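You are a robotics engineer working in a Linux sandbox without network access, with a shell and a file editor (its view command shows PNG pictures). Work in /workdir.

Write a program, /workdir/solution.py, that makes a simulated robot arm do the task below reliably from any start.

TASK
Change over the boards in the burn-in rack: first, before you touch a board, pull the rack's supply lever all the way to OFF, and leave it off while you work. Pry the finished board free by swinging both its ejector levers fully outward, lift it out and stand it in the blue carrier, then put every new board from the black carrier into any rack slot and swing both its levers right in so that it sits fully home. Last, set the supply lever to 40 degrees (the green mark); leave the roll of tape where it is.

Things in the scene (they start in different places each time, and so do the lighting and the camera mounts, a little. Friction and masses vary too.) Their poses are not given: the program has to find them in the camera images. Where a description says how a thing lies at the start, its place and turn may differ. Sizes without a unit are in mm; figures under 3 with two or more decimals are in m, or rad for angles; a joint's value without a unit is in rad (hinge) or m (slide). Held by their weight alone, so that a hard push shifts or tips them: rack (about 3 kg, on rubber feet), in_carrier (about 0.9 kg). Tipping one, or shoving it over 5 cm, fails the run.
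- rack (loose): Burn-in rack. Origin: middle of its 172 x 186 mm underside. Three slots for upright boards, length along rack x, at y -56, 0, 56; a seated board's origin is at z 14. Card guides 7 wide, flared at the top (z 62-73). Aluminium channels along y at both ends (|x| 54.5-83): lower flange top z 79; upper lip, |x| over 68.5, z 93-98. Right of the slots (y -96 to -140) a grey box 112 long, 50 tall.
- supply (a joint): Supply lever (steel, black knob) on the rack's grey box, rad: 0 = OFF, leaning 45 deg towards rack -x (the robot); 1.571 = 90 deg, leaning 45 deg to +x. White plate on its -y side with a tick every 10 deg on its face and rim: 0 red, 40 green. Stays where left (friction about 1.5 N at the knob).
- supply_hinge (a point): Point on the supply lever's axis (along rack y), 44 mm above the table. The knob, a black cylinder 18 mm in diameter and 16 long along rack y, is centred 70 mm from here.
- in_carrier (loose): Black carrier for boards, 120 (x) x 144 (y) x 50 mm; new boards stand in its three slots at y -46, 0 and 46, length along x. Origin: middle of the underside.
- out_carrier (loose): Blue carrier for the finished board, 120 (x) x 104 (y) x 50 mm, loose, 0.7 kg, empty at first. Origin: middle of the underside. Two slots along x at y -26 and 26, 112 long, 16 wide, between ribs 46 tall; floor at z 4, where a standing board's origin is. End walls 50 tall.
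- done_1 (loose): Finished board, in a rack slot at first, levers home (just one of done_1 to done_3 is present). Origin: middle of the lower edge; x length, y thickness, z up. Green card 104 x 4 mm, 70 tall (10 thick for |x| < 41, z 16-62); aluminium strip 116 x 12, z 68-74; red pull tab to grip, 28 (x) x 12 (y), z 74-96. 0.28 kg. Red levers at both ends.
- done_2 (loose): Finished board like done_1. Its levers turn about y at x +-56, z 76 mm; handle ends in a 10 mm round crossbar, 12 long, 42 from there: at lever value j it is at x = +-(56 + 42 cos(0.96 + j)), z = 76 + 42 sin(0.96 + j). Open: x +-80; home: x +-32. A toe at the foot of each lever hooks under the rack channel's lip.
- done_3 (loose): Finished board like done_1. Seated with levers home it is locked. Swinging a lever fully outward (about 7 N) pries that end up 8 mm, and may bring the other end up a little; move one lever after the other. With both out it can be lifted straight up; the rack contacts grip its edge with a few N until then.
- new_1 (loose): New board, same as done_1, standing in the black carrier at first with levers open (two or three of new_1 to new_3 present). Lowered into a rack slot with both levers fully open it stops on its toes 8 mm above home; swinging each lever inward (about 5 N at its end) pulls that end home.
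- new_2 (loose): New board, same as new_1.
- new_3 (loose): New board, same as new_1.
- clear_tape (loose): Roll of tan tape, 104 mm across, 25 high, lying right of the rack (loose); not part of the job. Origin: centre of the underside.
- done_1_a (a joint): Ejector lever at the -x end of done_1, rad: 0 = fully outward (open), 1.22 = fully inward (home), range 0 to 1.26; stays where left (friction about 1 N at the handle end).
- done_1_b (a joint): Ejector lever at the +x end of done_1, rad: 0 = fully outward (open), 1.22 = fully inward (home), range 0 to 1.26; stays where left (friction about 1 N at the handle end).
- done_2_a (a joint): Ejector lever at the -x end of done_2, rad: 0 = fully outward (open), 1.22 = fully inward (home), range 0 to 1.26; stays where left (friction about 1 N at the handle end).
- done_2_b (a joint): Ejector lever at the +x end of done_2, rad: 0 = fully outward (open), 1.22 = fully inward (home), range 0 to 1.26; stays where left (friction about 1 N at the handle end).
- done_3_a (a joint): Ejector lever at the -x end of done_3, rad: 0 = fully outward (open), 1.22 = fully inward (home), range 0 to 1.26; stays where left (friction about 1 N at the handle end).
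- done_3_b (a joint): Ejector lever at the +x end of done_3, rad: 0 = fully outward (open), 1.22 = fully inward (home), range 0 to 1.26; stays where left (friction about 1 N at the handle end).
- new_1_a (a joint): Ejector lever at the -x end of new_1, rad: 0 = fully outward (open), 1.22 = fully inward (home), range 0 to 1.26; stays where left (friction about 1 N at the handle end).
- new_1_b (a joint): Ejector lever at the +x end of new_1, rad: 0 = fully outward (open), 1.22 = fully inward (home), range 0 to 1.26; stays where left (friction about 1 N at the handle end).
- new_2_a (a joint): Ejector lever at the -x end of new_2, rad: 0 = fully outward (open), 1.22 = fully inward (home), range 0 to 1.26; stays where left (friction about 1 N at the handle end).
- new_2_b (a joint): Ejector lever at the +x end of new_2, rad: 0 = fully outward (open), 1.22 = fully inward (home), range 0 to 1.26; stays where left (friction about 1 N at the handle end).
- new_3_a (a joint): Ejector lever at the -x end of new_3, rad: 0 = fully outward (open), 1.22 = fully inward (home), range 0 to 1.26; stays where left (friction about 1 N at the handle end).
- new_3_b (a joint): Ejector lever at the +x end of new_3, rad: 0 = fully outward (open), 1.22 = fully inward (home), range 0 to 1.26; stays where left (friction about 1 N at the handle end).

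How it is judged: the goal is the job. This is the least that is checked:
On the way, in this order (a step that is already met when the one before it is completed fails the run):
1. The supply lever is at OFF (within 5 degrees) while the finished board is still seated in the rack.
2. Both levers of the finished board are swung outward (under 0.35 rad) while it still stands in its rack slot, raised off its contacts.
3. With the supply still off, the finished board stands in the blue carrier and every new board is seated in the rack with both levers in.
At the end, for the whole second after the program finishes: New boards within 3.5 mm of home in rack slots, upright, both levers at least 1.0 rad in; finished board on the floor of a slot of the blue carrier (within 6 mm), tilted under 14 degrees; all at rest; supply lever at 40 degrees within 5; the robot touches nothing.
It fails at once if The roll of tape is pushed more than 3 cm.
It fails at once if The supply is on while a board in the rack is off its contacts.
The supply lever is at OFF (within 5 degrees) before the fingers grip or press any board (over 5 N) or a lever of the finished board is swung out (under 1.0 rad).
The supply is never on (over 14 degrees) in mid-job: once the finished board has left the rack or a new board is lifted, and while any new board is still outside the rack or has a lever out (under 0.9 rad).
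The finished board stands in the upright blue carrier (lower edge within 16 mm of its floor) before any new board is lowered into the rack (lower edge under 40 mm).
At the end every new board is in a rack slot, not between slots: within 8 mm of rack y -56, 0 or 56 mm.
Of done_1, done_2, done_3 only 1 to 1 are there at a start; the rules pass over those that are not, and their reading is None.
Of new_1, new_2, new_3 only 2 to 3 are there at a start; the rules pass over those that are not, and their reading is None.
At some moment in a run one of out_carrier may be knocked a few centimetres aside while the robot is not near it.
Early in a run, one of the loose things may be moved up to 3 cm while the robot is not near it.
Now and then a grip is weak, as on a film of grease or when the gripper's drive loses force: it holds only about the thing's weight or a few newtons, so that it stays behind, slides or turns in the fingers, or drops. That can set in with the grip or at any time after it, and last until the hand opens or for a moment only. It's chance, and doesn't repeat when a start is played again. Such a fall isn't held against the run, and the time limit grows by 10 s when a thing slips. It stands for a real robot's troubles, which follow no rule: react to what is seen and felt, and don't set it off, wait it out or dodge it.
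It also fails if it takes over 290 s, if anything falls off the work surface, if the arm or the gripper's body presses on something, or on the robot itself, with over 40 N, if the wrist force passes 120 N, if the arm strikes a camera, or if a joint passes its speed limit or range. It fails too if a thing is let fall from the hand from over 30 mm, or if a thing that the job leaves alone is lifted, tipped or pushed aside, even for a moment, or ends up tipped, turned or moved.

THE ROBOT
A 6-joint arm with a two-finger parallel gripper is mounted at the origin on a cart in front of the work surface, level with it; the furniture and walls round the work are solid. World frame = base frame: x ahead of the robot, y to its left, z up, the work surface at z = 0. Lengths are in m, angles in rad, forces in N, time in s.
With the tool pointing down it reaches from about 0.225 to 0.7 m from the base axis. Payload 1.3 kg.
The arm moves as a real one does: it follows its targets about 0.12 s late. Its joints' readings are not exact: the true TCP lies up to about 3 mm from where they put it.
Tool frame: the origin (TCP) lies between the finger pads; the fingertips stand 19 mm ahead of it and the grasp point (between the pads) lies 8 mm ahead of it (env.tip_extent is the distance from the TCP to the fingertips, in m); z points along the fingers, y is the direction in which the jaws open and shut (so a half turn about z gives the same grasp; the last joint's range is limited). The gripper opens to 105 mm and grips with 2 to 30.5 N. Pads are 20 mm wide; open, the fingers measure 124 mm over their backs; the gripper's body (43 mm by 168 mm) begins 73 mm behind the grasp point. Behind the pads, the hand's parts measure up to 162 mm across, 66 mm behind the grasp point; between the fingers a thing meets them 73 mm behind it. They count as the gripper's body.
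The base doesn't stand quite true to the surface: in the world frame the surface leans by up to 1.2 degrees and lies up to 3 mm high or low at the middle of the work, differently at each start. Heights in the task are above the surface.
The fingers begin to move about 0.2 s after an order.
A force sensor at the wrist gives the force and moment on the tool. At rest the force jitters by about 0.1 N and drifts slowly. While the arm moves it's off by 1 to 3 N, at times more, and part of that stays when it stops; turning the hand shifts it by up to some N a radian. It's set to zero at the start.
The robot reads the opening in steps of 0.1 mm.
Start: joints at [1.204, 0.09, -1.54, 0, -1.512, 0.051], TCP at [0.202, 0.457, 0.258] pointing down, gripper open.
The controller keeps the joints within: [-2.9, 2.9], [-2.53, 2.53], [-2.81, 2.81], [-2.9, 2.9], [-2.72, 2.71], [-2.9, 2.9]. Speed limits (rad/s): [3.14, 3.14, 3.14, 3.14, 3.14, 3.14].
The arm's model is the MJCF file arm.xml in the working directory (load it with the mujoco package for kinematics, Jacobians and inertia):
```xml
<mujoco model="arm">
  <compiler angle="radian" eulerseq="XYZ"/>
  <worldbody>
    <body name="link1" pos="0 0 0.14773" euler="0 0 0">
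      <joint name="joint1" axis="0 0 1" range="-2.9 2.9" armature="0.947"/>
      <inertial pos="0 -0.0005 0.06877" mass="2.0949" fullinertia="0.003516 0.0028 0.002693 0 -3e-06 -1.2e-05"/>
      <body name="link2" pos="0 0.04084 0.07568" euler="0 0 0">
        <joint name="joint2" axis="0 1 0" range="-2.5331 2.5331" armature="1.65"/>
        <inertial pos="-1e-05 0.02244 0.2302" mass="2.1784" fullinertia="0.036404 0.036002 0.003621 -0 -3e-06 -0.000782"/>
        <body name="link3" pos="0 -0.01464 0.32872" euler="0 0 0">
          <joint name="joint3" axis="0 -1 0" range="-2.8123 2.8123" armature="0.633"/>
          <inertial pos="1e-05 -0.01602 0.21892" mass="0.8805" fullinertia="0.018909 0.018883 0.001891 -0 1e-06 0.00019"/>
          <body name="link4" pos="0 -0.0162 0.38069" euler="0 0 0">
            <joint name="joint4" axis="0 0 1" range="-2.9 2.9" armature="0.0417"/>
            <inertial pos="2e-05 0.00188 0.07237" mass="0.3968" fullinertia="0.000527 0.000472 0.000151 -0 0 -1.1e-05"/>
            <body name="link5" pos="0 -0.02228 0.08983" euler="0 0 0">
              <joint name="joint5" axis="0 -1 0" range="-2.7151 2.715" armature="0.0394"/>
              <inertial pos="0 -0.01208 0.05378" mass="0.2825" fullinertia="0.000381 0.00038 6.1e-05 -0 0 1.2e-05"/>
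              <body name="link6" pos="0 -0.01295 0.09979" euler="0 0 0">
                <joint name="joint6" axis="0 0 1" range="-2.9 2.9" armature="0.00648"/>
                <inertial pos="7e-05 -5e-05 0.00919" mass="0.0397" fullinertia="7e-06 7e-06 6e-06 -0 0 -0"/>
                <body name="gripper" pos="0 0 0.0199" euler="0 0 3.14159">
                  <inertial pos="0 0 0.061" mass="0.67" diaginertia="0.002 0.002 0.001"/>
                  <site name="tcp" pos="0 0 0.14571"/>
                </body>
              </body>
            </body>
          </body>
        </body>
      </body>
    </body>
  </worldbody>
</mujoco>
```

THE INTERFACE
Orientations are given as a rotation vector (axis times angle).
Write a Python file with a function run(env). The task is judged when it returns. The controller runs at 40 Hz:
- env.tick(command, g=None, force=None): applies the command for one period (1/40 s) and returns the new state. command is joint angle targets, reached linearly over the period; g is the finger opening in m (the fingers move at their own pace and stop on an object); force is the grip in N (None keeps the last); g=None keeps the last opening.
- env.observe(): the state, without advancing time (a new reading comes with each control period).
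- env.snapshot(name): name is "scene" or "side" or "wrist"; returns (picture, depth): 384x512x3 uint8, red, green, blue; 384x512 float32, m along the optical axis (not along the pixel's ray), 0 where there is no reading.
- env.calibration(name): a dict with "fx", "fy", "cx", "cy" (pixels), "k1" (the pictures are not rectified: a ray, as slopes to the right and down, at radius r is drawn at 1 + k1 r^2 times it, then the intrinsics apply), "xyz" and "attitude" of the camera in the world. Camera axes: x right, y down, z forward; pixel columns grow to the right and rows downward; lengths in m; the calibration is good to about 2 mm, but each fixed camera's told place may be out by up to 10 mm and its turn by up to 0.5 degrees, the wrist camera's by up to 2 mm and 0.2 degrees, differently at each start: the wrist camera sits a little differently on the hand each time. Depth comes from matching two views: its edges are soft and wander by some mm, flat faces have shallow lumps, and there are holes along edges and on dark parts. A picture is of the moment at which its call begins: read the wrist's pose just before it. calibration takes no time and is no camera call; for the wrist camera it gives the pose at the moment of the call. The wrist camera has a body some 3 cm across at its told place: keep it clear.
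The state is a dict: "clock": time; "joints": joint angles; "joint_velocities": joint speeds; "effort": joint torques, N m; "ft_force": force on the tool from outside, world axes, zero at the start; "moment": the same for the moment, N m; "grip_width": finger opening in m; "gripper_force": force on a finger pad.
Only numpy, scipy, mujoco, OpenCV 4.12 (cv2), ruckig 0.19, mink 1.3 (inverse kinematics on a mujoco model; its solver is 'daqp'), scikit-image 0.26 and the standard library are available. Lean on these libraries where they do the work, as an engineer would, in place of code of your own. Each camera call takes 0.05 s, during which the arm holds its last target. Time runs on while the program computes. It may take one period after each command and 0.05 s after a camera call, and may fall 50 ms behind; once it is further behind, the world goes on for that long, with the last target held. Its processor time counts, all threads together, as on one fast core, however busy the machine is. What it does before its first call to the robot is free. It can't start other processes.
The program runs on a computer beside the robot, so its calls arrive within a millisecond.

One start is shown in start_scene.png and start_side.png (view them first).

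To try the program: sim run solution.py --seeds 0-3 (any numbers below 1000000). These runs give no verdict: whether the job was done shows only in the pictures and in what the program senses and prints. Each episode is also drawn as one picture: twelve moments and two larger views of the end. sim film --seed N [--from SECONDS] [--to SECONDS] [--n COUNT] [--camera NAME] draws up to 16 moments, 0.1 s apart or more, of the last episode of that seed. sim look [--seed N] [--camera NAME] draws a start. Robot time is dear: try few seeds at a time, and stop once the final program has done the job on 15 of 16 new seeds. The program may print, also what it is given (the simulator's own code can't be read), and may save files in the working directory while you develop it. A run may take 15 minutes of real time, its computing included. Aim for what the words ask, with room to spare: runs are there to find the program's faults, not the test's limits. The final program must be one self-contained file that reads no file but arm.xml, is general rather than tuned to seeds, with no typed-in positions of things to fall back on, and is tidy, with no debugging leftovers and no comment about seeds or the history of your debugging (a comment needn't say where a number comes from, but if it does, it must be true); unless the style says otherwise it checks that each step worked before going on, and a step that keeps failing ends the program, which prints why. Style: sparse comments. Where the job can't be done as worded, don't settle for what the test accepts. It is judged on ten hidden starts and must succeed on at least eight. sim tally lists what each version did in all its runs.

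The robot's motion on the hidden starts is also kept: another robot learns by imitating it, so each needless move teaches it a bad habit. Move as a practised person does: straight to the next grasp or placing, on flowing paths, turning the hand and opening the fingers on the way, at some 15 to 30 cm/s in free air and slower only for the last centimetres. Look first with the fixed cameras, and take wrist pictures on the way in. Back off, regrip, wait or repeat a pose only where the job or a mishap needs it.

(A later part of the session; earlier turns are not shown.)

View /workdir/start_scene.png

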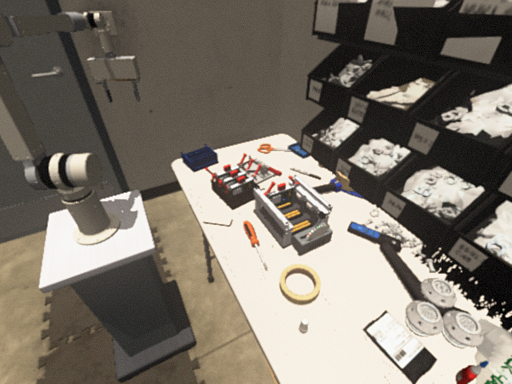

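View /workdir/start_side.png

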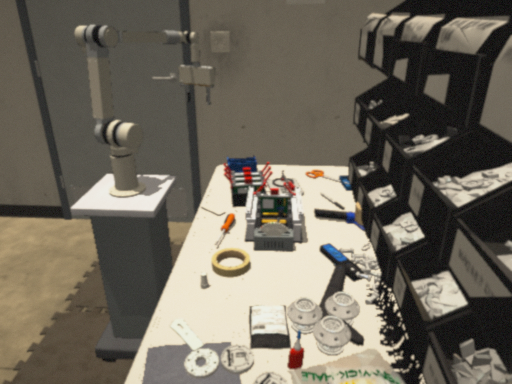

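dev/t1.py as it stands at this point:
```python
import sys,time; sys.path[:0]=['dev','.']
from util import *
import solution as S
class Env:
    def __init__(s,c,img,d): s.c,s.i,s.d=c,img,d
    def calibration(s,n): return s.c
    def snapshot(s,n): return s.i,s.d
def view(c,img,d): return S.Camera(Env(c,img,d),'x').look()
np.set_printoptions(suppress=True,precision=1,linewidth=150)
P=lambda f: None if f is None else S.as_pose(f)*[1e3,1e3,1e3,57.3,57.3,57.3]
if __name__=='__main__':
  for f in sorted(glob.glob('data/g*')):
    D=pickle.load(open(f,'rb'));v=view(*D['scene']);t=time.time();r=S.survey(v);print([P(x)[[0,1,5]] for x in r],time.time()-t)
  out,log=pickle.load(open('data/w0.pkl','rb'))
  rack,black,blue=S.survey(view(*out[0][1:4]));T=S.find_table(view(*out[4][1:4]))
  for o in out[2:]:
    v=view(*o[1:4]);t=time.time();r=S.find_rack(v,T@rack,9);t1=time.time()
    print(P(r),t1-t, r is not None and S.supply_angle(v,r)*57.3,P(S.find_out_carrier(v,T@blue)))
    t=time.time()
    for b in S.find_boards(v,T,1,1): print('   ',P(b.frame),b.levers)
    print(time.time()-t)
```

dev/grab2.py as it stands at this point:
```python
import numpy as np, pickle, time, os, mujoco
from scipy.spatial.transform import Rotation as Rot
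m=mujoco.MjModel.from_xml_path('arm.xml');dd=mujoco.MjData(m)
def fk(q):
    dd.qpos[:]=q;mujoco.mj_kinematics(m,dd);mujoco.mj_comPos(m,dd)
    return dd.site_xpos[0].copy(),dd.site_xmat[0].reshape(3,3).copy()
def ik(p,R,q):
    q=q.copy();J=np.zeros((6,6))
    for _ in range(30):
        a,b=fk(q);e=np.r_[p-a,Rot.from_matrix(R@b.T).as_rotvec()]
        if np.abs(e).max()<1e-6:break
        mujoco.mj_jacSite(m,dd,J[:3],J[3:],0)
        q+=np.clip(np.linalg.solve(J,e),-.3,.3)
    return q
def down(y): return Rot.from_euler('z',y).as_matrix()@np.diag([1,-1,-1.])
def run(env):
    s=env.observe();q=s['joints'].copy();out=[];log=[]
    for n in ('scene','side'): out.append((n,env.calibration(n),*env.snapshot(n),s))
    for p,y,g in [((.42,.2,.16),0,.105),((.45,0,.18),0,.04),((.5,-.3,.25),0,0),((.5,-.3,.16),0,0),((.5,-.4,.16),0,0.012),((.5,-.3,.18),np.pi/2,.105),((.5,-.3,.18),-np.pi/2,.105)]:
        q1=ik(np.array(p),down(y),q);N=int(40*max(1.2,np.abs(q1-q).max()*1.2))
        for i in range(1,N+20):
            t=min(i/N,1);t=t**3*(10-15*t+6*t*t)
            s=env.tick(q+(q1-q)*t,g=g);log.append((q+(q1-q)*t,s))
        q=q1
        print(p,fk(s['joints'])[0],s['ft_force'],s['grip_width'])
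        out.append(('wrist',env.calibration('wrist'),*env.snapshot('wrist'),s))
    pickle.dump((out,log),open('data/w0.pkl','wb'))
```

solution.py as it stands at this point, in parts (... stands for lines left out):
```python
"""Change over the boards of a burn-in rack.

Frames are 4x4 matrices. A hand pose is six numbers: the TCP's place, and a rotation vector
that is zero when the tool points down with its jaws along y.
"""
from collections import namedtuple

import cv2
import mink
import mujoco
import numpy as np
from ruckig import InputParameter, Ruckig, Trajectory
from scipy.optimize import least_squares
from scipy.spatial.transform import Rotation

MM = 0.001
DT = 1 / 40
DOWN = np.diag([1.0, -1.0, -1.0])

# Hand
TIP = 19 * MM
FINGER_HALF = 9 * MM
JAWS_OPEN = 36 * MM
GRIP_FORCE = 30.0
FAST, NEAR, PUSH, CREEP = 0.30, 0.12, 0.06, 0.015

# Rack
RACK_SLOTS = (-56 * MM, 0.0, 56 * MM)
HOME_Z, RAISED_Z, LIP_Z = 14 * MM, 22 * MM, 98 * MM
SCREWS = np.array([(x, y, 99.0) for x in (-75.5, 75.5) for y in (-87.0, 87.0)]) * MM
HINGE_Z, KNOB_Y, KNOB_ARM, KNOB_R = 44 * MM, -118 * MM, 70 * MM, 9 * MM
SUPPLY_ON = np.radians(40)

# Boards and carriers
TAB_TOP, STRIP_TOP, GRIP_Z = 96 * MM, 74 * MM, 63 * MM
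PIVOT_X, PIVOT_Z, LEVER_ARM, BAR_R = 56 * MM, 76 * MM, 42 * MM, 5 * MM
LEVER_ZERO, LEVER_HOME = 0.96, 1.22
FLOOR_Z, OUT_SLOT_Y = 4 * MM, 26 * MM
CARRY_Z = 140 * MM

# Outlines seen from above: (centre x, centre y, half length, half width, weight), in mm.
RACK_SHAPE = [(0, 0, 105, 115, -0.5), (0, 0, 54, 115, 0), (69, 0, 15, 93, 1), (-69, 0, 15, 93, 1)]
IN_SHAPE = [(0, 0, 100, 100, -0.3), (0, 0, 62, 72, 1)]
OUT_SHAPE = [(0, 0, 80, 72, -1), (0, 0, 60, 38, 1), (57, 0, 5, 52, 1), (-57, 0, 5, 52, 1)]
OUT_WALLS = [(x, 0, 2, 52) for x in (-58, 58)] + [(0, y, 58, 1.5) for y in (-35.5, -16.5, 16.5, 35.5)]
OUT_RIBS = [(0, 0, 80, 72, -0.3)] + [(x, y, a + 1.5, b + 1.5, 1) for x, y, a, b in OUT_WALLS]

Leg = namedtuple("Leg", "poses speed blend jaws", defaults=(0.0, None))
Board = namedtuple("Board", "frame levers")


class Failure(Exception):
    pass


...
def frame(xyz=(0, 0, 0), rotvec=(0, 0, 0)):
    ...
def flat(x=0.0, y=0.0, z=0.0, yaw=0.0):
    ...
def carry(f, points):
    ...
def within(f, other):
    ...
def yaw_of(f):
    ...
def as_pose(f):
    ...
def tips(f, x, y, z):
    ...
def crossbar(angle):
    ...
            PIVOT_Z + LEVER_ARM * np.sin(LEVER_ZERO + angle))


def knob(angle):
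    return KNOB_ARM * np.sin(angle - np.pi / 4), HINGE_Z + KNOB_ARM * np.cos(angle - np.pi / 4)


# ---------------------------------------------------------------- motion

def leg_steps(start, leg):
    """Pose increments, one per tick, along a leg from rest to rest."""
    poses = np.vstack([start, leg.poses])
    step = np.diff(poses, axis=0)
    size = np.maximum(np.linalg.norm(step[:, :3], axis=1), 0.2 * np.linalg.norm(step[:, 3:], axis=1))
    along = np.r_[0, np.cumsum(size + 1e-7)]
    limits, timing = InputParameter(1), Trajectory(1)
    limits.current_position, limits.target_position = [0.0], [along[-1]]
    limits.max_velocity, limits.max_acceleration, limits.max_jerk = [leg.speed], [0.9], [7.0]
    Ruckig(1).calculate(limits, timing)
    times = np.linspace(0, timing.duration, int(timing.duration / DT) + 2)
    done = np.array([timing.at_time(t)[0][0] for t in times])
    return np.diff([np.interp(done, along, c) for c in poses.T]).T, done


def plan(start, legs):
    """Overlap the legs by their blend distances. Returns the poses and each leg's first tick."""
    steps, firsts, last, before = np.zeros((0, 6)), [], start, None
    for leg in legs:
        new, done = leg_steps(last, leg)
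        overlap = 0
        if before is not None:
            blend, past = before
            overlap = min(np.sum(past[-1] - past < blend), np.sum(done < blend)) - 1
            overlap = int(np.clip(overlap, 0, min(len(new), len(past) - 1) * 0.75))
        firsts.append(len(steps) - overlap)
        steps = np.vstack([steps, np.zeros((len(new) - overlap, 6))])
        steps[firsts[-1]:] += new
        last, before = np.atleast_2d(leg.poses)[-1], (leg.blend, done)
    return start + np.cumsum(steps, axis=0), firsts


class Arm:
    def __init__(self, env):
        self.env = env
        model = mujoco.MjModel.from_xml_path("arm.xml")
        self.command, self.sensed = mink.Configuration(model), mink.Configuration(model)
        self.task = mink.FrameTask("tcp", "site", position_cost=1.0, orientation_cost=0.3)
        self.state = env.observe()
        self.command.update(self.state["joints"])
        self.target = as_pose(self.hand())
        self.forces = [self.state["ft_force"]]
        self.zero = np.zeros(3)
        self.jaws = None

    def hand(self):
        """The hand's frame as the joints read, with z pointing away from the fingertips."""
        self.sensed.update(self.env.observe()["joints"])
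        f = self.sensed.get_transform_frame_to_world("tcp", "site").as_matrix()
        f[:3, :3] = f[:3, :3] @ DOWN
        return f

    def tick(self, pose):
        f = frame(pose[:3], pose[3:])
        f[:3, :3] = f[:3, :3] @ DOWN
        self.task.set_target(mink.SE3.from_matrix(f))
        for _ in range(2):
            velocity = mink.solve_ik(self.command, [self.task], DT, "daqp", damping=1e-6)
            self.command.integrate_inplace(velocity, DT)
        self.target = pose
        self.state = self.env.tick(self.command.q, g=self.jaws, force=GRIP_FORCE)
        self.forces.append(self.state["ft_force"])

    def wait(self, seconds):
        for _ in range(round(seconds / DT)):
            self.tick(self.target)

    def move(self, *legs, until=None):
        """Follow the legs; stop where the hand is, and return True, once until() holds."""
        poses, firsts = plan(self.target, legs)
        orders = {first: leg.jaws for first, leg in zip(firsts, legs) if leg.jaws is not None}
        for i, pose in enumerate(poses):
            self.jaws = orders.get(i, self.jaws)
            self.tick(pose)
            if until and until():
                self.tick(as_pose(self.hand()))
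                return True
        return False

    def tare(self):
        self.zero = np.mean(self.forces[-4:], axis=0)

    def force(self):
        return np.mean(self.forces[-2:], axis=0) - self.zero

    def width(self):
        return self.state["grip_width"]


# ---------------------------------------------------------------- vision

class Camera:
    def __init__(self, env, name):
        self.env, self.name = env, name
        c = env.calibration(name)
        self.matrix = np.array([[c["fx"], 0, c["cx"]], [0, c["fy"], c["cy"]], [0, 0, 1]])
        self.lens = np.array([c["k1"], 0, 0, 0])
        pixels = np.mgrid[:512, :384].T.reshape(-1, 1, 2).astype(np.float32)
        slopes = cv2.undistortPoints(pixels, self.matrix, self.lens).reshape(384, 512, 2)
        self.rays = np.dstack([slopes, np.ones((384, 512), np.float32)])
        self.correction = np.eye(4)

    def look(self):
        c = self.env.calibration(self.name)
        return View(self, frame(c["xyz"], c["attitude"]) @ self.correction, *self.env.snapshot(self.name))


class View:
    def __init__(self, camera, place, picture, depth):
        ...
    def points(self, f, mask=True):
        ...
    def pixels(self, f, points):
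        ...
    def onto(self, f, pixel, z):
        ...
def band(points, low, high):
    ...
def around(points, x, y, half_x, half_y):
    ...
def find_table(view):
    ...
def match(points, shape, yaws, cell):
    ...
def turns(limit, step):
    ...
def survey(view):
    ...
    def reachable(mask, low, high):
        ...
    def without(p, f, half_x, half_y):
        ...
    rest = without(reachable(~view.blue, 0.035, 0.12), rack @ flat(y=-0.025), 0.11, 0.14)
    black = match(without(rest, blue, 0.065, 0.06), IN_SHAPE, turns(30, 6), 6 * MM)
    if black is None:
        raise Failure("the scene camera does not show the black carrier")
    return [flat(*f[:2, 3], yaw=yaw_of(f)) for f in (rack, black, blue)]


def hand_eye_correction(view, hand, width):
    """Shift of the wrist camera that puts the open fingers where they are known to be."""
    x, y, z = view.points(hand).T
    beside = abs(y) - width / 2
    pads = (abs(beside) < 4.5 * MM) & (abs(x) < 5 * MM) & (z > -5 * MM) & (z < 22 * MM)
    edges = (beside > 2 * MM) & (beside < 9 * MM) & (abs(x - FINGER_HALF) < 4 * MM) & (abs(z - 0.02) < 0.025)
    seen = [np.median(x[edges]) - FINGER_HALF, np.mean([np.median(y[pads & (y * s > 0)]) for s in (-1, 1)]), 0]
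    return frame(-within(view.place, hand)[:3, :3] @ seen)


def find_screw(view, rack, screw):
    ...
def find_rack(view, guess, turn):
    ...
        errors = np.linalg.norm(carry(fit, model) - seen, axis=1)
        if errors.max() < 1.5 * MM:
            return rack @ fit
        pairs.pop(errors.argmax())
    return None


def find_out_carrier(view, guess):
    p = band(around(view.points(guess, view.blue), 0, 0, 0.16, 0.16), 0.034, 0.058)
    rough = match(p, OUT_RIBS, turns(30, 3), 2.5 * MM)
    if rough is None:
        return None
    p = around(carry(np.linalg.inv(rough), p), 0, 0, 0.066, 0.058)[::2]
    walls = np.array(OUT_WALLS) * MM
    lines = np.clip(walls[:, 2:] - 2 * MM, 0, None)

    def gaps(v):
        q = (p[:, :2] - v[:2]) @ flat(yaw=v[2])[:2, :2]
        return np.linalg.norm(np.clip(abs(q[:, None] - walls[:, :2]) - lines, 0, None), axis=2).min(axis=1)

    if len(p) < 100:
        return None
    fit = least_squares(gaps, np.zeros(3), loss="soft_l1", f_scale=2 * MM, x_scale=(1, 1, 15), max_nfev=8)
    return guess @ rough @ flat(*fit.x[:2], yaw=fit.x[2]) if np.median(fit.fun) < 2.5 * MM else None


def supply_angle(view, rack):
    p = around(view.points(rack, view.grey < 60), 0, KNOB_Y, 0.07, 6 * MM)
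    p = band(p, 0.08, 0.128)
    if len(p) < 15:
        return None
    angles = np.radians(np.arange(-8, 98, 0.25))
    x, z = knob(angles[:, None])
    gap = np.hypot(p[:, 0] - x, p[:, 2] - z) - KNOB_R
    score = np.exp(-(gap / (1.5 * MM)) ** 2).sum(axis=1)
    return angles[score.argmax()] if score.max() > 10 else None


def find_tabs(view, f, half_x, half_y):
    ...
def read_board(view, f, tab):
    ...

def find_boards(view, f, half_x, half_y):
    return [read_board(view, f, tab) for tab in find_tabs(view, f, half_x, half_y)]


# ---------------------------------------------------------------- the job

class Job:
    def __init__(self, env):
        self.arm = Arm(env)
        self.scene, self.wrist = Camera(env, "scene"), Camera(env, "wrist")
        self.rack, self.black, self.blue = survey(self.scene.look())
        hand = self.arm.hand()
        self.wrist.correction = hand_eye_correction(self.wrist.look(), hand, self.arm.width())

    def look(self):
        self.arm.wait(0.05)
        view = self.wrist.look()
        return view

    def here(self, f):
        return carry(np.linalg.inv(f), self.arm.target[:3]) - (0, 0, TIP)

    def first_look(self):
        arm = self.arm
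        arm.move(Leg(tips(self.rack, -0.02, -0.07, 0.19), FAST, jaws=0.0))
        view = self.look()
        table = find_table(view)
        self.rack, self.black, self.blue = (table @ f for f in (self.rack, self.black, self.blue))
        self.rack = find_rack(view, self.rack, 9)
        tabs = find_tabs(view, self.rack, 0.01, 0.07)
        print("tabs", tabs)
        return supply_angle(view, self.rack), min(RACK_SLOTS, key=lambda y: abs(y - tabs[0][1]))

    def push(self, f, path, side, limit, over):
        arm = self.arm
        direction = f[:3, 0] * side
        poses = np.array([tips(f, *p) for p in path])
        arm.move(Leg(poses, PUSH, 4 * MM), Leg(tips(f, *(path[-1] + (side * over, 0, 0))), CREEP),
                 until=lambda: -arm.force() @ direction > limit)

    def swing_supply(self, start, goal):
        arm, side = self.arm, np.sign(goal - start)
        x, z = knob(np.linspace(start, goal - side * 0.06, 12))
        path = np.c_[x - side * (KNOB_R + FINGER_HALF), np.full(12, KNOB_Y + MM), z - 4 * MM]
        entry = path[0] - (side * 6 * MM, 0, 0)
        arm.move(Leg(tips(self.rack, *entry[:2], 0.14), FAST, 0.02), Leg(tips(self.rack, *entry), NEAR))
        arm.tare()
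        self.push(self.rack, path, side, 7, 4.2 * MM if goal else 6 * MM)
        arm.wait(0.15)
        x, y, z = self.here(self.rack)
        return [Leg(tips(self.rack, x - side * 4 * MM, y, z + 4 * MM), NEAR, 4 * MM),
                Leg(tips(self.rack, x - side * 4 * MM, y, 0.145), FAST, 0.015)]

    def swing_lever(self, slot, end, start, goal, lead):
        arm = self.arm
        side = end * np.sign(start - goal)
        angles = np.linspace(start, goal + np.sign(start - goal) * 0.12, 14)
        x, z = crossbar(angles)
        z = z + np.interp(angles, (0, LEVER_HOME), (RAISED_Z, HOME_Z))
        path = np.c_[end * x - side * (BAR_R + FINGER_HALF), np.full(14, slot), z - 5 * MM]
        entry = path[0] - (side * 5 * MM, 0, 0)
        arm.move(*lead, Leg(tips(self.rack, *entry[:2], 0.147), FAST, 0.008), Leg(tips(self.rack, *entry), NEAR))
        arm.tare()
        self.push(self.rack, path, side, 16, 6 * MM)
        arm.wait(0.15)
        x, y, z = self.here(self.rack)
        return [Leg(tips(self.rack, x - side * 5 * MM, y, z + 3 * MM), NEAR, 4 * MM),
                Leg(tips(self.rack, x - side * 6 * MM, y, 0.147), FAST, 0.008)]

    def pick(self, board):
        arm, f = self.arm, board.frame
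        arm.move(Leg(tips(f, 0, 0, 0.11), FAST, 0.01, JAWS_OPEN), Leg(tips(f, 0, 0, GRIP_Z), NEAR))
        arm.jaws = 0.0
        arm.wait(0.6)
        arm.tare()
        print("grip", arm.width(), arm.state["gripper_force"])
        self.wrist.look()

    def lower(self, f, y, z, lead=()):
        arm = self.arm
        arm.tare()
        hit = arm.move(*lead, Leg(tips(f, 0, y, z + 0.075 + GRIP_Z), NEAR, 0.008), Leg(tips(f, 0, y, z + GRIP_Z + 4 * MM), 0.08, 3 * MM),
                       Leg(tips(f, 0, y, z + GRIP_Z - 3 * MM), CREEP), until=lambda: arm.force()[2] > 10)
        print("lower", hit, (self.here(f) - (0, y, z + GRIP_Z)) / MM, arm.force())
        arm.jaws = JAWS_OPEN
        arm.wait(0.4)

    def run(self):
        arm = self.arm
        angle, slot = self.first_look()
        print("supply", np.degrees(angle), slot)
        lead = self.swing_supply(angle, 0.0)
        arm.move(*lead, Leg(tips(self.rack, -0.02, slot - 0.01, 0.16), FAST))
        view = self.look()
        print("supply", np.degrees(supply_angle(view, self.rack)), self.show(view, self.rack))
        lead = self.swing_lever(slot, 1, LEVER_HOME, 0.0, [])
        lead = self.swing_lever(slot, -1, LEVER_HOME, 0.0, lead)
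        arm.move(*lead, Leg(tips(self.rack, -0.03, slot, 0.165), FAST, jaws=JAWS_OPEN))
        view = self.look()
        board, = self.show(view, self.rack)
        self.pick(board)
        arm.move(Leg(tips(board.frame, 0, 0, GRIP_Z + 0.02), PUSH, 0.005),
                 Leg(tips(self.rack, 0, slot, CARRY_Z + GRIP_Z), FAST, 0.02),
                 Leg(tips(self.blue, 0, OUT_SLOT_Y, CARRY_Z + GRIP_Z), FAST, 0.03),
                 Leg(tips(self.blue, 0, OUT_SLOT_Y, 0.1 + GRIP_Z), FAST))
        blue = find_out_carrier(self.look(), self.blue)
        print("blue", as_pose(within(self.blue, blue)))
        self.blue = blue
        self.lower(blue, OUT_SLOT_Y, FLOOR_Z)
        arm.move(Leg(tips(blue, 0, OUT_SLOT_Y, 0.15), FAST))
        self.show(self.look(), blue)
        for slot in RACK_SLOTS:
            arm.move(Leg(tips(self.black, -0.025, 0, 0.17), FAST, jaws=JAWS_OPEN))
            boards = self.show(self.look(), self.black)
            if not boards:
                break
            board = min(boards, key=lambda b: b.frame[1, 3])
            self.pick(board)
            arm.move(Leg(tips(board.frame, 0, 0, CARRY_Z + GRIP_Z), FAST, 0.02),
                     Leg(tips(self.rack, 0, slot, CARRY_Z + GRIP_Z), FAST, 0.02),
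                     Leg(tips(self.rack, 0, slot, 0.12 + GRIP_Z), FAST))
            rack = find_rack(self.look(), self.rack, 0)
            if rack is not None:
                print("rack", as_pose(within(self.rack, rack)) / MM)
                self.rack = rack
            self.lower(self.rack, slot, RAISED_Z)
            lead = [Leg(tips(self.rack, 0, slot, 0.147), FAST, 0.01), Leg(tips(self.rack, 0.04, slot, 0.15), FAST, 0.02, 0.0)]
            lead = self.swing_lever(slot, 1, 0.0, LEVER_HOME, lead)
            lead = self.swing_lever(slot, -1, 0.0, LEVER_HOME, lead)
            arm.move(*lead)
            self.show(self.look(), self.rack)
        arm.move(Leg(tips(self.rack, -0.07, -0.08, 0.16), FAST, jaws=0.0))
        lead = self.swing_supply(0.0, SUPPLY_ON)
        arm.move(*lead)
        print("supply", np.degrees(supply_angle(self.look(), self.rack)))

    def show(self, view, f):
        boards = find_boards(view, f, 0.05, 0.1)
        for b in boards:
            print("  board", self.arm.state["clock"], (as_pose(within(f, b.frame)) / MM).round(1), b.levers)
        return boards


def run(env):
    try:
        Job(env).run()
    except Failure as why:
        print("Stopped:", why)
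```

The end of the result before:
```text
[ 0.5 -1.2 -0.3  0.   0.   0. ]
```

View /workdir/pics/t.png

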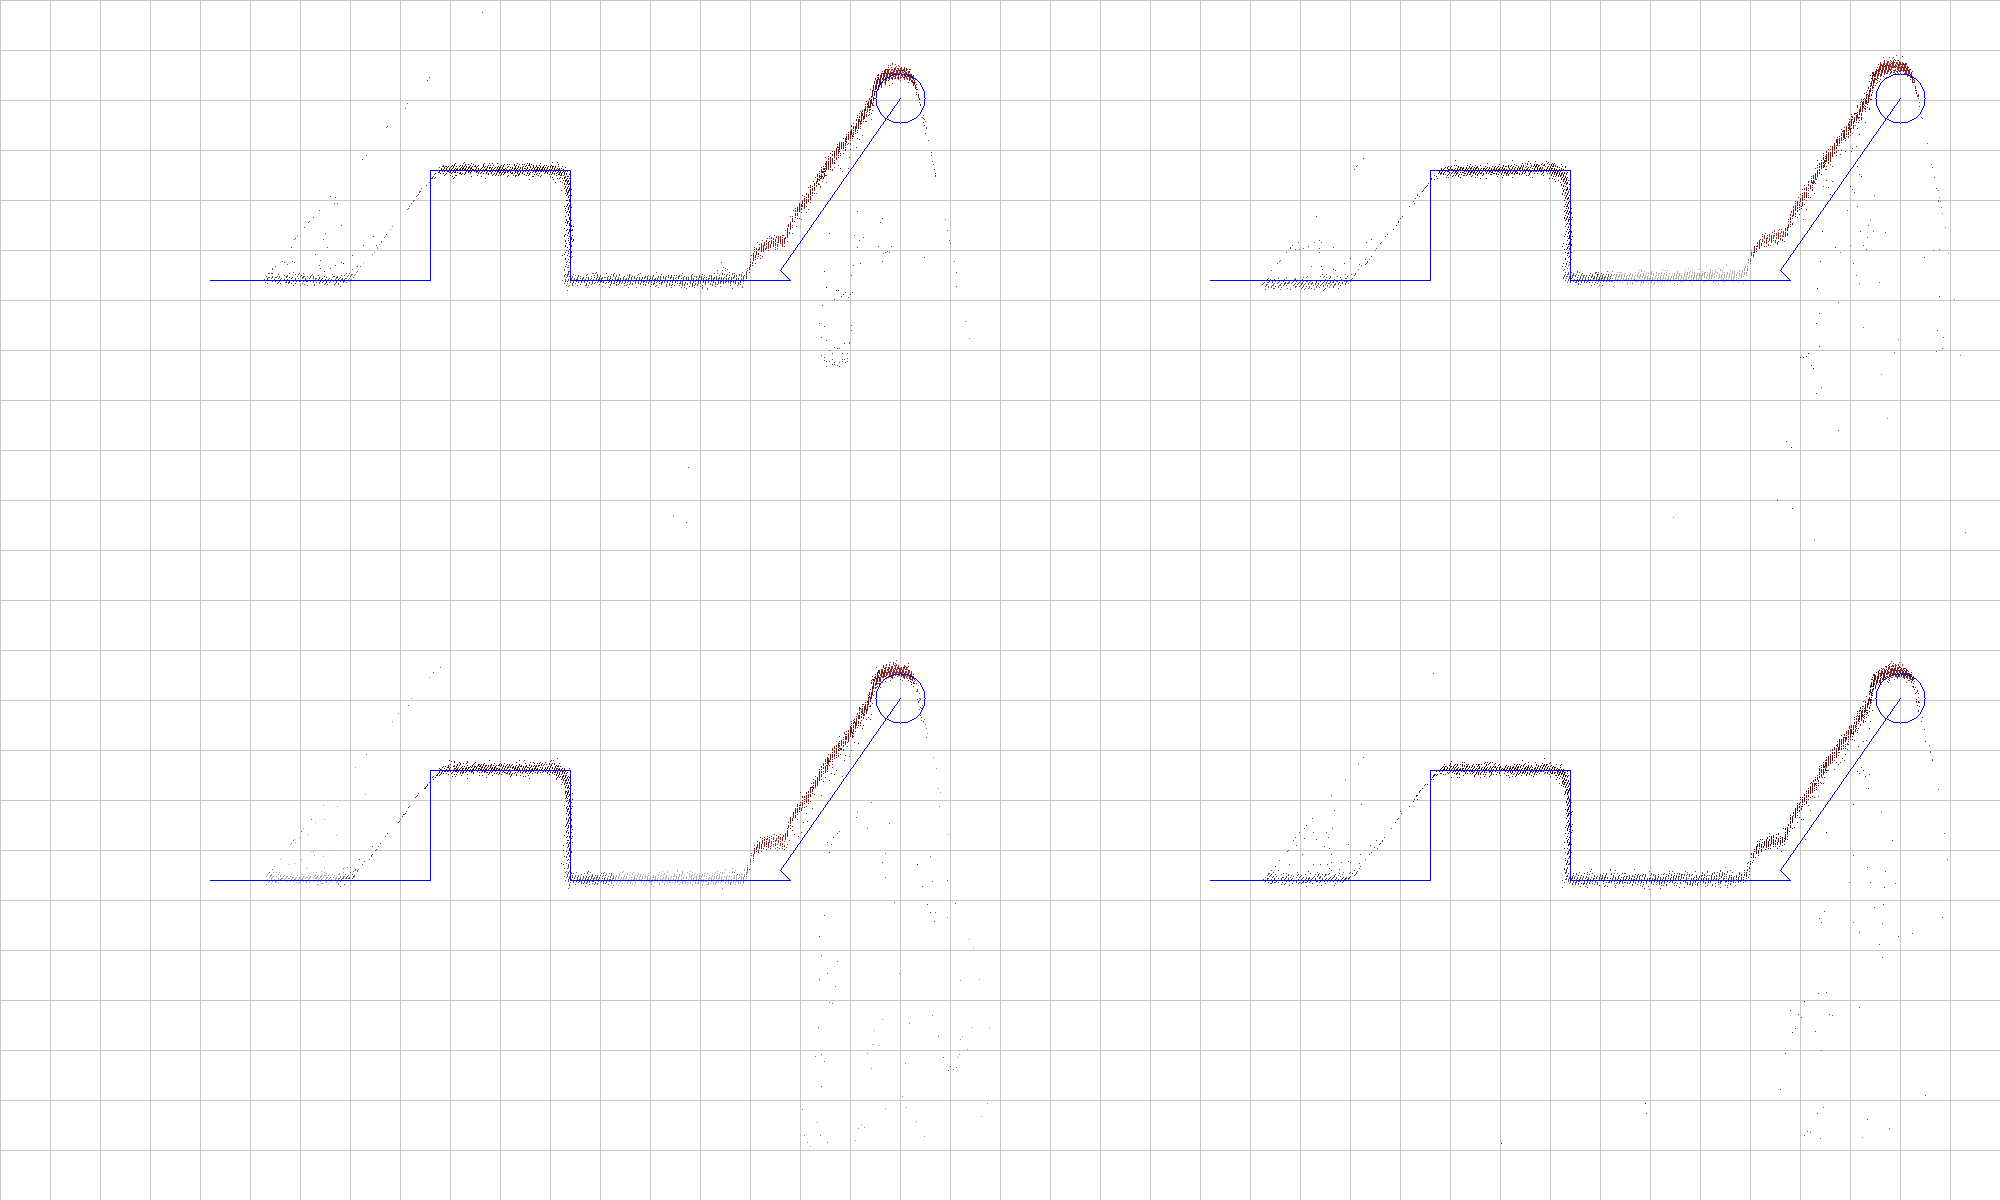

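```bash
cd /workdir; cp solution.py dev/v_first.py; cat > dev/edit1.py <<'E'
s=open('solution.py').read()
a=s.index('# ---------------------------------------------------------------- motion');b=s.index('# ---------------------------------------------------------------- vision')
s=s[:a]+'''# ---------------------------------------------------------------- motion

def leg_steps(poses, speed):
    """Pose increments, one per tick, along a path from rest to rest, and the distance done."""
    step = np.diff(poses, axis=0)
    size = np.maximum(np.linalg.norm(step[:, :3], axis=1), 0.2 * np.linalg.norm(step[:, 3:], axis=1))
    along = np.r_[0, np.cumsum(size + 1e-7)]
    limits, timing = InputParameter(1), Trajectory(1)
    limits.current_position, limits.target_position = [0.0], [along[-1]]
    limits.max_velocity, limits.max_acceleration, limits.max_jerk = [speed], [0.9], [7.0]
    Ruckig(1).calculate(limits, timing)
    times = np.linspace(0, timing.duration, int(timing.duration / DT) + 2)
    done = np.array([timing.at_time(t)[0][0] for t in times])
    return np.diff([np.interp(done, along, c) for c in poses.T]).T, done[1:]


class Arm:
    """Legs of motion overlap: go() returns with its blend distance still to run."""

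    def __init__(self, env):
        self.env = env
        model = mujoco.MjModel.from_xml_path("arm.xml")
        self.command, self.sensed = mink.Configuration(model), mink.Configuration(model)
        self.task = mink.FrameTask("tcp", "site", position_cost=1.0, orientation_cost=0.3)
        self.state = env.observe()
        self.command.update(self.state["joints"])
        self.target = as_pose(self.hand())
        self.pending, self.blend = np.zeros((0, 6)), 0.0
        self.forces, self.zero = deque([self.state["ft_force"]], maxlen=8), np.zeros(3)
        self.jaws = None

    def hand(self):
        """The hand's frame as the joints read, with z pointing away from the fingertips."""
        self.sensed.update(self.env.observe()["joints"])
        return self.sensed.get_transform_frame_to_world("tcp", "site").as_matrix() @ DOWN

    def goal(self):
        return self.target + self.pending.sum(axis=0)

    def advance(self, count):
        self.target = self.target + self.pending[:count].sum(axis=0)
        self.pending = self.pending[count:]

    def tick(self, count=1):
        self.advance(count)
        before = self.command.q
        self.task.set_target(mink.SE3.from_matrix(frame(self.target[:3], self.target[3:]) @ DOWN))
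        for _ in range(2):
            velocity = mink.solve_ik(self.command, [self.task], DT, "daqp", damping=1e-6)
            self.command.integrate_inplace(velocity, DT)
        lead = FRICTION_LAG * np.tanh((self.command.q - before) / DT / 0.015)
        self.state = self.env.tick(self.command.q + lead, g=self.jaws, force=GRIP_FORCE)
        self.forces.append(self.state["ft_force"])

    def wait(self, seconds, until=None):
        for _ in range(len(self.pending) + round(seconds / DT)):
            self.tick()
            if until and until():
                return

    def go(self, poses, speed, blend=0.0, until=None):
        """Move through the poses. Stops and returns False as soon as until() holds."""
        steps, done = leg_steps(np.vstack([self.goal(), poses]), speed)
        delay = max(len(self.pending) - np.sum(done < self.blend), 0)
        steps = np.vstack([np.zeros((delay, 6)), steps])
        steps[:len(self.pending)] += self.pending
        self.pending, self.blend = steps, blend
        left = min(np.sum(done[-1] - done < blend), int(0.6 * len(done)))
        while len(self.pending) > left:
            self.tick()
            if until and until():
                self.halt()
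                return False
        return True

    def halt(self):
        """Brake along the path; at low speed, stop where the hand is."""
        step = self.pending[:1].sum(axis=0)
        if np.linalg.norm(step[:3]) > 0.1 * DT:
            self.pending = np.linspace(1, 0, 8)[1:, None] * step
        else:
            self.pending = np.tile((as_pose(self.hand()) - self.target) / 2, (2, 1))
        self.wait(0)

    def look(self, camera):
        """Take a picture in passing: the target is set ahead over the two ticks it takes."""
        self.tick(2)
        hand, view = self.hand(), camera.look()
        self.advance(1)
        view.hand = hand
        return view

    def tare(self):
        self.zero = np.mean(self.forces, axis=0)

    def force(self):
        return (self.forces[-1] + self.forces[-2]) / 2 - self.zero

    def width(self):
        return self.state["grip_width"]


'''+s[b:]
s=s.replace('from collections import namedtuple','from collections import deque, namedtuple')
s=s.replace('DOWN = np.diag([1.0, -1.0, -1.0])','DOWN = np.diag([1.0, -1.0, -1.0, 1.0])\nTRIES = 4')
s=s.replace('FAST, NEAR, PUSH, CREEP = 0.30, 0.12, 0.06, 0.015','FAST, NEAR, PUSH, CREEP = 0.30, 0.15, 0.07, 0.02\nFRICTION_LAG = np.array([0.6, 3.5, 2.6, 0.0, 1.0, 0.0]) * 0.001')
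s=s.replace('Leg = namedtuple("Leg", "poses speed blend jaws", defaults=(0.0, None))\n','')
s=s.replace('''OUT_WALLS = [(x, 0, 2, 52) for x in (-58, 58)] + [(0, y, 58, 1.5) for y in (-35.5, -16.5, 16.5, 35.5)]
OUT_RIBS = [(0, 0, 80, 72, -0.3)] + [(x, y, a + 1.5, b + 1.5, 1) for x, y, a, b in OUT_WALLS]
''','''# Lines, as (centre, centre, half extent, half extent) in mm: the blue carrier's walls and ribs
# from above, and a board's strip and tab from the side.
OUT_LINES = [(x, 0, 0, 51) for x in (-58, 58)] + [(0, y, 57, 0) for y in (-35.5, -16.5, 16.5, 35.5)]
BOARD_LINES = [(-32, 0, 17, 0), (31, 0, 17, 0), (0, 22, 13, 0), (14, 11, 0, 10)]
''')
s=s.replace('HOME_Z, RAISED_Z, LIP_Z = 14 * MM, 22 * MM, 98 * MM','HOME_Z, RAISED_Z, FLANGE_Z, LIP_Z = 14 * MM, 22 * MM, 79 * MM, 98 * MM')
s=s.replace('FLOOR_Z, OUT_SLOT_Y = 4 * MM, 26 * MM\nCARRY_Z = 140 * MM','FLOOR_Z, WALL_Z, OUT_SLOT_Y = 4 * MM, 50 * MM, 26 * MM\nCARRY_Z, OVER_LEVERS = 142 * MM, 150 * MM')
a=s.index('def find_out_carrier');b=s.index('def supply_angle')
s=s[:a]+'''def fit_lines(points, lines, yaws, cell):
    """Planar frame that lays the lines on the points, and how many points lie on each line."""
    size = max(max(abs(x) + a, abs(y) + b) for x, y, a, b in lines) + 6
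    width = 1.2 * cell / MM
    shape = [(0, 0, size, size, 0)] + [(x, y, a + width, b + width, 1) for x, y, a, b in lines]
    rough = match(points, shape, yaws, cell)
    if rough is None:
        return None, np.zeros(len(lines))
    p, lines = carry(np.linalg.inv(rough), points)[:, :2], np.array(lines) * MM

    def gaps(v):
        q = (p - v[:2]) @ flat(yaw=v[2])[:2, :2]
        return np.linalg.norm(np.clip(abs(q[:, None] - lines[:, :2]) - lines[:, 2:], 0, None), axis=2)

    p = p[gaps(np.zeros(3)).min(axis=1) < 3 * cell]
    p = p[::len(p) // 600 + 1]
    v = least_squares(lambda v: gaps(v).min(axis=1), np.zeros(3), loss="cauchy", f_scale=cell,
                      x_scale=(1, 1, 15), max_nfev=8).x
    return rough @ flat(*v[:2], yaw=v[2]), np.sum(gaps(v) < cell, axis=0)


def find_out_carrier(view, guess, turn):
    p = band(around(view.points(guess, view.blue), 0, 0, 0.16, 0.16), 0.034, 0.058)
    fit, support = fit_lines(p, OUT_LINES, turns(turn, 4), 2.5 * MM)
    print("    blue support", support)
    if support.sum() < 80 or np.sum(support > 5) < 4:
        return None
    fit = guess @ fit
    return fit if fit[0, 0] > 0 else fit @ flat(yaw=np.pi)


def board_at_hand(view, half_width=4 * MM):
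    """Frame, relative to the hand, of the board between the fingers."""
    edge_on = frame((0, 0, -TIP), (np.pi / 2, 0, 0))
    p = band(view.points(view.hand @ edge_on), -half_width, half_width)
    fit, support = fit_lines(around(p, 0, 0.005, 0.07, 0.055), BOARD_LINES, turns(36, 4), 1.5 * MM)
    if support[1:].min() < 10:
        return None
    return edge_on @ fit @ frame((0, -STRIP_TOP, 0), (-np.pi / 2, 0, 0))


'''+s[b:]
s=s.replace('def hand_eye_correction(view, hand, width):','def hand_eye_correction(view, width):').replace('view.points(hand).T','view.points(view.hand).T').replace('within(view.place, hand)[:3','within(view.place, view.hand)[:3')
a=s.index('class Job:')
s=s[:a]+'''class Job:
    def __init__(self, env):
        self.arm = Arm(env)
        self.scene, self.wrist = Camera(env, "scene"), Camera(env, "wrist")
        self.wrist.correction = hand_eye_correction(self.look(), self.arm.width())
        self.rack, self.black, self.blue = survey(self.scene.look())
        self.held = None

    def log(self, *a):
        print(f"{self.arm.state['clock']:.1f}", *[(as_pose(x) * ([1000] * 3 + [57.3] * 3)).round(1) if getattr(x, "shape", 0) == (4, 4) else x for x in a])

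    def look(self):
        return self.arm.look(self.wrist)

    def tip_place(self, f):
        return carry(np.linalg.inv(f), self.arm.goal()[:3]) - (0, 0, TIP)

    def rise(self, f, z, blend=0.015):
        x, y, _ = self.tip_place(f)
        self.arm.go(tips(f, x, y, z), FAST, blend)

    def find_work(self):
        """Approach the rack; returns the supply's angle and the finished board's slot."""
        self.arm.jaws, table = 0.0, None
        for attempt in range(TRIES):
            self.arm.go(tips(self.rack, -0.02 - 0.01 * attempt, -0.08, 0.19 + 0.02 * attempt), FAST, 2 * MM)
            view = self.look()
            if table is None:
                table = find_table(view)
                self.rack, self.black, self.blue = (table @ f for f in (self.rack, self.black, self.blue))
            rack = find_rack(view, self.rack, 9)
            if rack is not None:
                self.log("rack", within(self.rack, rack), rack)
                self.rack = rack
                angle, tabs = supply_angle(view, rack), find_tabs(view, rack, 0.01, 0.07)
                if angle is not None and tabs:
                    return angle, min(RACK_SLOTS, key=lambda y: abs(y - tabs[0][1]))
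        raise Failure("cannot make out the rack, its supply lever and the finished board")

    # Levers are pushed with the side of the shut fingers. The fingers climb a little faster
    # than the handle while it leans towards them, or their friction would lock it.

    def push(self, path, side, creep, limit):
        arm, rack = self.arm, self.rack
        x, y, z = path[0] - (side * 6 * MM, 0, 0)
        arm.jaws = 0.0
        arm.go(tips(rack, x, y, OVER_LEVERS), FAST, 0.012)
        arm.go(tips(rack, x, y, z), NEAR, 2 * MM)
        arm.tare()

        def blocked():
            return -side * arm.force() @ rack[:3, 0] > limit

        if arm.go([tips(rack, *p) for p in path], PUSH, 3 * MM, blocked):
            if arm.go(tips(rack, *path[-1] + (side * creep, 0, 0)), CREEP, until=blocked):
                arm.wait(0.1)
        self.log("  push", arm.force().round(1), ((self.tip_place(rack) - path[-1]) / MM).round(1))
        arm.go(tips(rack, *self.tip_place(rack) + (-side * 7 * MM, 0, 2 * MM)), NEAR, 4 * MM)

    def swing_supply(self, start, goal):
        side = np.sign(goal - start)
        short = min(0.05, abs(goal - start))
        angles = np.linspace(start, goal - side * short, 12)
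        x, z = knob(angles)
        depth = np.interp(side * (angles - np.pi / 4), (-0.8, 0, 0.8), (16 * MM, 6 * MM, 3.5 * MM))
        path = np.c_[x - side * (KNOB_R + FINGER_HALF), np.full(12, KNOB_Y + MM), z - depth]
        self.push(path, side, side * (knob(goal)[0] - x[-1]) + (0 if goal else 1.5 * MM), 9)

    def set_supply(self, angle, goal, next_y):
        """Swing the supply lever to goal; check it on the way to rack y = next_y."""
        for attempt in range(TRIES):
            if angle is not None:
                self.swing_supply(angle, goal)
                self.rise(self.rack, OVER_LEVERS)
            self.arm.go(tips(self.rack, -0.03 - 0.01 * attempt, next_y, 0.155 + 0.01 * attempt), FAST, 3 * MM)
            view = self.look()
            angle = supply_angle(view, self.rack)
            self.log("supply", angle and np.degrees(angle))
            if angle is not None and abs(angle - goal) < np.radians(2.5):
                return view
        raise Failure(f"the supply lever will not stay at {np.degrees(goal):.0f} degrees")

    def swing_lever(self, slot, end, start, goal, lowest):
        opening = goal < start
        side = end if opening else -end
        angles = np.linspace(start, 0.12 if opening else LEVER_HOME - 0.12, 14)
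        x, z = crossbar(angles)
        z = z + np.interp(angles, (0.1, 0.7) if opening else (0.4, 1.15), (RAISED_Z, HOME_Z))
        lean = (angles - LEVER_HOME / 2) * (-1 if opening else 1)
        z = np.maximum(z - np.interp(lean, (-0.6, 0, 0.6), (10 * MM, 5.5 * MM, 4.5 * MM)), lowest)
        self.push(np.c_[end * x - side * (BAR_R + FINGER_HALF), np.full(14, slot), z], side, 5.5 * MM, 18)

    def board_in(self, view, slot):
        boards = find_boards(view, self.rack @ flat(y=slot), 0.012, 0.012)
        if not boards:
            return None
        place = within(self.rack, boards[0].frame)[:3, 3]
        return Board(self.rack @ flat(*place), boards[0].levers)

    def inspect(self, slot):
        """The board in a rack slot, with both its levers seen."""
        for attempt in range(TRIES):
            self.arm.go(tips(self.rack, -0.035 - 0.01 * attempt, slot, 0.16 + 0.02 * attempt), FAST, 2 * MM)
            board = self.board_in(self.look(), slot)
            if board and None not in board.levers.values():
                return board
        raise Failure("cannot see the board and its levers in the rack")

    def set_levers(self, slot, levers, goal):
        """Swing both levers of a board in the rack to goal; returns the board as then seen."""
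        opening = goal == 0
        for attempt in range(TRIES + 1):
            ends = [end for end in (1, -1) if abs(levers[end] - goal) > 0.13]
            if not ends:
                return board
            if attempt == TRIES:
                raise Failure(f"a board's levers will not swing {'out' if opening else 'in'}")
            for end in ends:
                other_home = levers[-end] > 1.1 and end == ends[0]
                lowest = TAB_TOP + 2.5 * MM + (HOME_Z if other_home else RAISED_Z) if opening else 0.0
                self.swing_lever(slot, end, np.clip(levers[end], 0, LEVER_HOME), goal, lowest)
                self.rise(self.rack, OVER_LEVERS, 0.012)
            self.arm.jaws = JAWS_OPEN
            board = self.inspect(slot)
            levers = board.levers
            self.log("levers", within(self.rack, board.frame), levers)

    # Boards

    def holding(self):
        return 8 * MM < self.arm.width() < 16 * MM

    def held_at(self, f, z):
        """Hand pose that has the held board upright at height z of frame f."""
        return as_pose(f @ flat(z=z) @ np.linalg.inv(self.held))

    def grip(self):
        self.arm.jaws = 0.0
        self.arm.wait(0.8, until=lambda: self.arm.width() < 13 * MM)
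        self.arm.wait(0.075)
        self.log("  grip", self.arm.width(), self.arm.state["gripper_force"])
        return self.holding()

    def release(self):
        self.arm.jaws = JAWS_OPEN
        self.arm.wait(0.8, until=lambda: self.arm.width() > 20 * MM)

    def reach(self, f):
        self.arm.jaws = JAWS_OPEN
        self.arm.go(tips(f, 0, 0, TAB_TOP + 0.012), FAST, 0.012)
        self.arm.go(tips(f, 0, 0, GRIP_Z), NEAR)
        self.held = flat(z=-TIP - GRIP_Z)

    def lift(self, f, base):
        """Take the board standing at f, base above the table, up to carrying height."""
        arm = self.arm
        self.reach(f)
        if self.grip():
            arm.tare()

            def trouble():
                return not self.holding() or arm.force()[2] < -20

            if (arm.go(self.held_at(f, 0.016), PUSH, 6 * MM, trouble)
                    and arm.go(self.held_at(f, CARRY_Z - base), FAST, 0.025, trouble)):
                held = board_at_hand(self.look())
                self.log("  lifted", held if held is None else within(self.held, held), arm.state["gripper_force"])
                if held is not None:
                    slip = as_pose(within(self.held, held))
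                    self.held = held
                    if np.linalg.norm(slip[:3]) < 6 * MM and abs(slip[4]) < 0.06:
                        return True
                print("The board slipped in the fingers: putting it back.")
                arm.go(self.held_at(f, 0.075), NEAR, 5 * MM)
            if self.holding():
                self.lower(f)
        print("The board did not come along.")
        self.release()
        self.rise(f, OVER_LEVERS)
        return False

    def lower(self, f):
        """Set the held board down on f; False if it is stopped above it."""
        arm = self.arm
        arm.tare()

        def blocked():
            return arm.force()[2] > 9

        if arm.go(self.held_at(f, 4 * MM), PUSH, 3 * MM, blocked):
            arm.go(self.held_at(f, -2.5 * MM), CREEP, until=blocked)
        self.log("  lower", within(f, arm.hand() @ self.held), arm.force().round(1))
        return within(f, arm.hand() @ self.held)[2, 3] < 0.012

    def stand(self, f):
        """Let go of the board at f, and press it down again if it stands high or aslant."""
        for _ in range(TRIES):
            self.release()
            view = self.look()
            held = board_at_hand(view, 8 * MM)
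            if held is None:
                return False
            error = as_pose(within(f, view.hand @ held))
            self.log("  stands", within(f, view.hand @ held))
            if error[2] + abs(error[4]) * PIVOT_X < 2.5 * MM:
                return True
            self.held = held
            if not self.grip():
                return False
            self.lower(f)
        raise Failure("the board will not go right down in its slot")

    def deliver(self, locate, place, mouth):
        """Carry the held board to the slot at place(), whose mouth is that far above it."""
        arm = self.arm

        def dropped():
            return not self.holding()

        for attempt in range(TRIES):
            if attempt:
                arm.go(self.held_at(place(), mouth + 0.03), NEAR, 0.01, dropped)
            seen = False
            for height, blend in ((CARRY_Z - place()[2, 3] + self.rack[2, 3], 0.02), (mouth + 0.025, 3 * MM)):
                if arm.go(self.held_at(place(), height), FAST, blend, dropped):
                    view = self.look()
                    seen, held = locate(view), board_at_hand(view)
                    self.log("  held", held if held is None else within(self.held, held), arm.state["gripper_force"])
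                    self.held = self.held if held is None else held
                if dropped():
                    return False
            if seen:
                arm.go(self.held_at(place(), mouth + 0.008), PUSH, 8 * MM)
                if self.lower(place()) or dropped():
                    return self.stand(place())
        raise Failure("the board will not go into its slot")

    def locate_rack(self, view):
        rack = find_rack(view, self.rack, 3)
        self.log("  rack", rack if rack is None else within(self.rack, rack))
        self.rack = self.rack if rack is None else rack
        return rack is not None

    def locate_blue(self, view):
        blue = find_out_carrier(view, self.blue, 60)
        self.log("  blue", blue if blue is None else within(self.blue, blue))
        self.blue = self.blue if blue is None else blue
        return blue is not None

    def unload(self, slot):
        levers = {1: LEVER_HOME, -1: LEVER_HOME}
        board = self.set_levers(slot, levers, 0.0)
        for _ in range(TRIES):
            if self.lift(board.frame, RAISED_Z):
                if not self.deliver(self.locate_blue, lambda: self.blue @ flat(0, OUT_SLOT_Y, FLOOR_Z), WALL_Z - FLOOR_Z):
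                    raise Failure("the finished board fell")
                self.rise(self.blue, OVER_LEVERS, 0.03)
                return
            board = self.inspect(slot)
        raise Failure("cannot lift the finished board")

    def new_boards(self, y):
        for attempt in range(TRIES):
            self.arm.go(tips(self.black, -0.03 - 0.015 * attempt, y, 0.165 + 0.03 * attempt), FAST, 2 * MM)
            boards = find_boards(self.look(), self.black, 0.06, 0.11)
            for b in boards:
                self.log("new", within(self.black, b.frame), b.levers)
            if boards:
                return sorted(boards, key=lambda b: b.frame[1, 3])
        raise Failure("cannot see the next new board")

    def load(self):
        free, y, misses = list(RACK_SLOTS), 0.0, 0
        while True:
            board, *others = self.new_boards(y)
            if not self.lift(board.frame, FLOOR_Z):
                misses += 1
                if misses > TRIES:
                    raise Failure("cannot lift a new board")
                continue
            slot = free.pop(-1 - len(others))
            if not self.deliver(self.locate_rack, lambda: self.rack @ flat(0, slot, RAISED_Z), FLANGE_Z - RAISED_Z):
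                raise Failure("a new board fell")
            self.rise(self.rack, 0.14, 0.02)
            self.set_levers(slot, {1: 0.0, -1: 0.0}, LEVER_HOME)
            if not others:
                return
            self.black, y = others[0].frame @ flat(z=-FLOOR_Z), 0.0

    def run(self):
        angle, slot = self.find_work()
        self.locate_rack(self.set_supply(angle, 0.0, slot))
        self.unload(slot)
        self.load()
        self.set_supply(0.0, SUPPLY_ON, KNOB_Y)
        self.arm.wait(0.2)


def run(env):
    try:
        Job(env).run()
        print("Done.")
    except Failure as why:
        print("Stopped:", why)
'''
open('solution.py','w').write(s)
E
python dev/edit1.py; cat > dev/t2.py <<'E'
import sys; sys.path[:0]=['dev','.']
from t1 import *
from grab2 import fk
def load(f):
    snaps,log=pickle.load(open(f,'rb'));V=[];cor=None
    for n,c,img,d,s in snaps:
        v=view(c,img,d);p,R=fk(s['joints']);H=np.eye(4);H[:3,:3]=R;H[:3,3]=p;v.hand=H@S.DOWN;v.t=s['clock'];v.name=n;v.s=s
        if n=='wrist':
            if cor is None: cor=S.hand_eye_correction(v,.105)
            v.place=v.place@cor
        V.append(v)
    return V,log
if __name__=='__main__':
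  V,log=load(sorted(glob.glob('data/r*'))[0])
  for i in (5,6,7,9,10,13,14,17,18):
    t=time.time();h=S.board_at_hand(V[i]);print(i,P(h),time.time()-t)
  r,k,b=S.survey(V[0]);T=S.find_table(V[2])
  for i in (6,7,8):
    t=time.time();print(P(S.find_out_carrier(V[i],T@b,60)),time.time()-t)
E
python dev/t2.py
```

```text
5 [ -0.5  -0.  -82.    0.    0.1  -0. ] 0.06500601768493652
6 [  1.   -0.  -81.9   0.   -1.    0. ] 0.04916572570800781
7 None 0.04280710220336914
9 [ -0.1  -0.  -81.8   0.   -0.1   0. ] 0.05105900764465332
10 [ -0.2  -0.  -81.9   0.   -0.    0. ] 0.05915665626525879
13 [ -0.4  -0.  -81.9   0.    0.   -0. ] 0.051361083984375
14 [ -0.3  -0.  -82.    0.   -0.1   0. ] 0.04458951950073242
17 [ -0.5  -0.  -82.    0.    0.1  -0. ] 0.048976898193359375
18 [ -0.4  -0.  -82.    0.   -0.1   0. ] 0.04665350914001465
    blue support [151 113 189 138   0  11]
[580.1 240.8  10.5   0.7   0.    4.5] 0.04289746284484863
    blue support [110  74 133 102  82  12]
[580.4 241.2  10.5   0.7   0.    4.1] 0.04535079002380371
    blue support [104   0 107 116 137  10]
[576.8 240.9  10.5   0.7   0.    4.7] 0.045461177825927734
```

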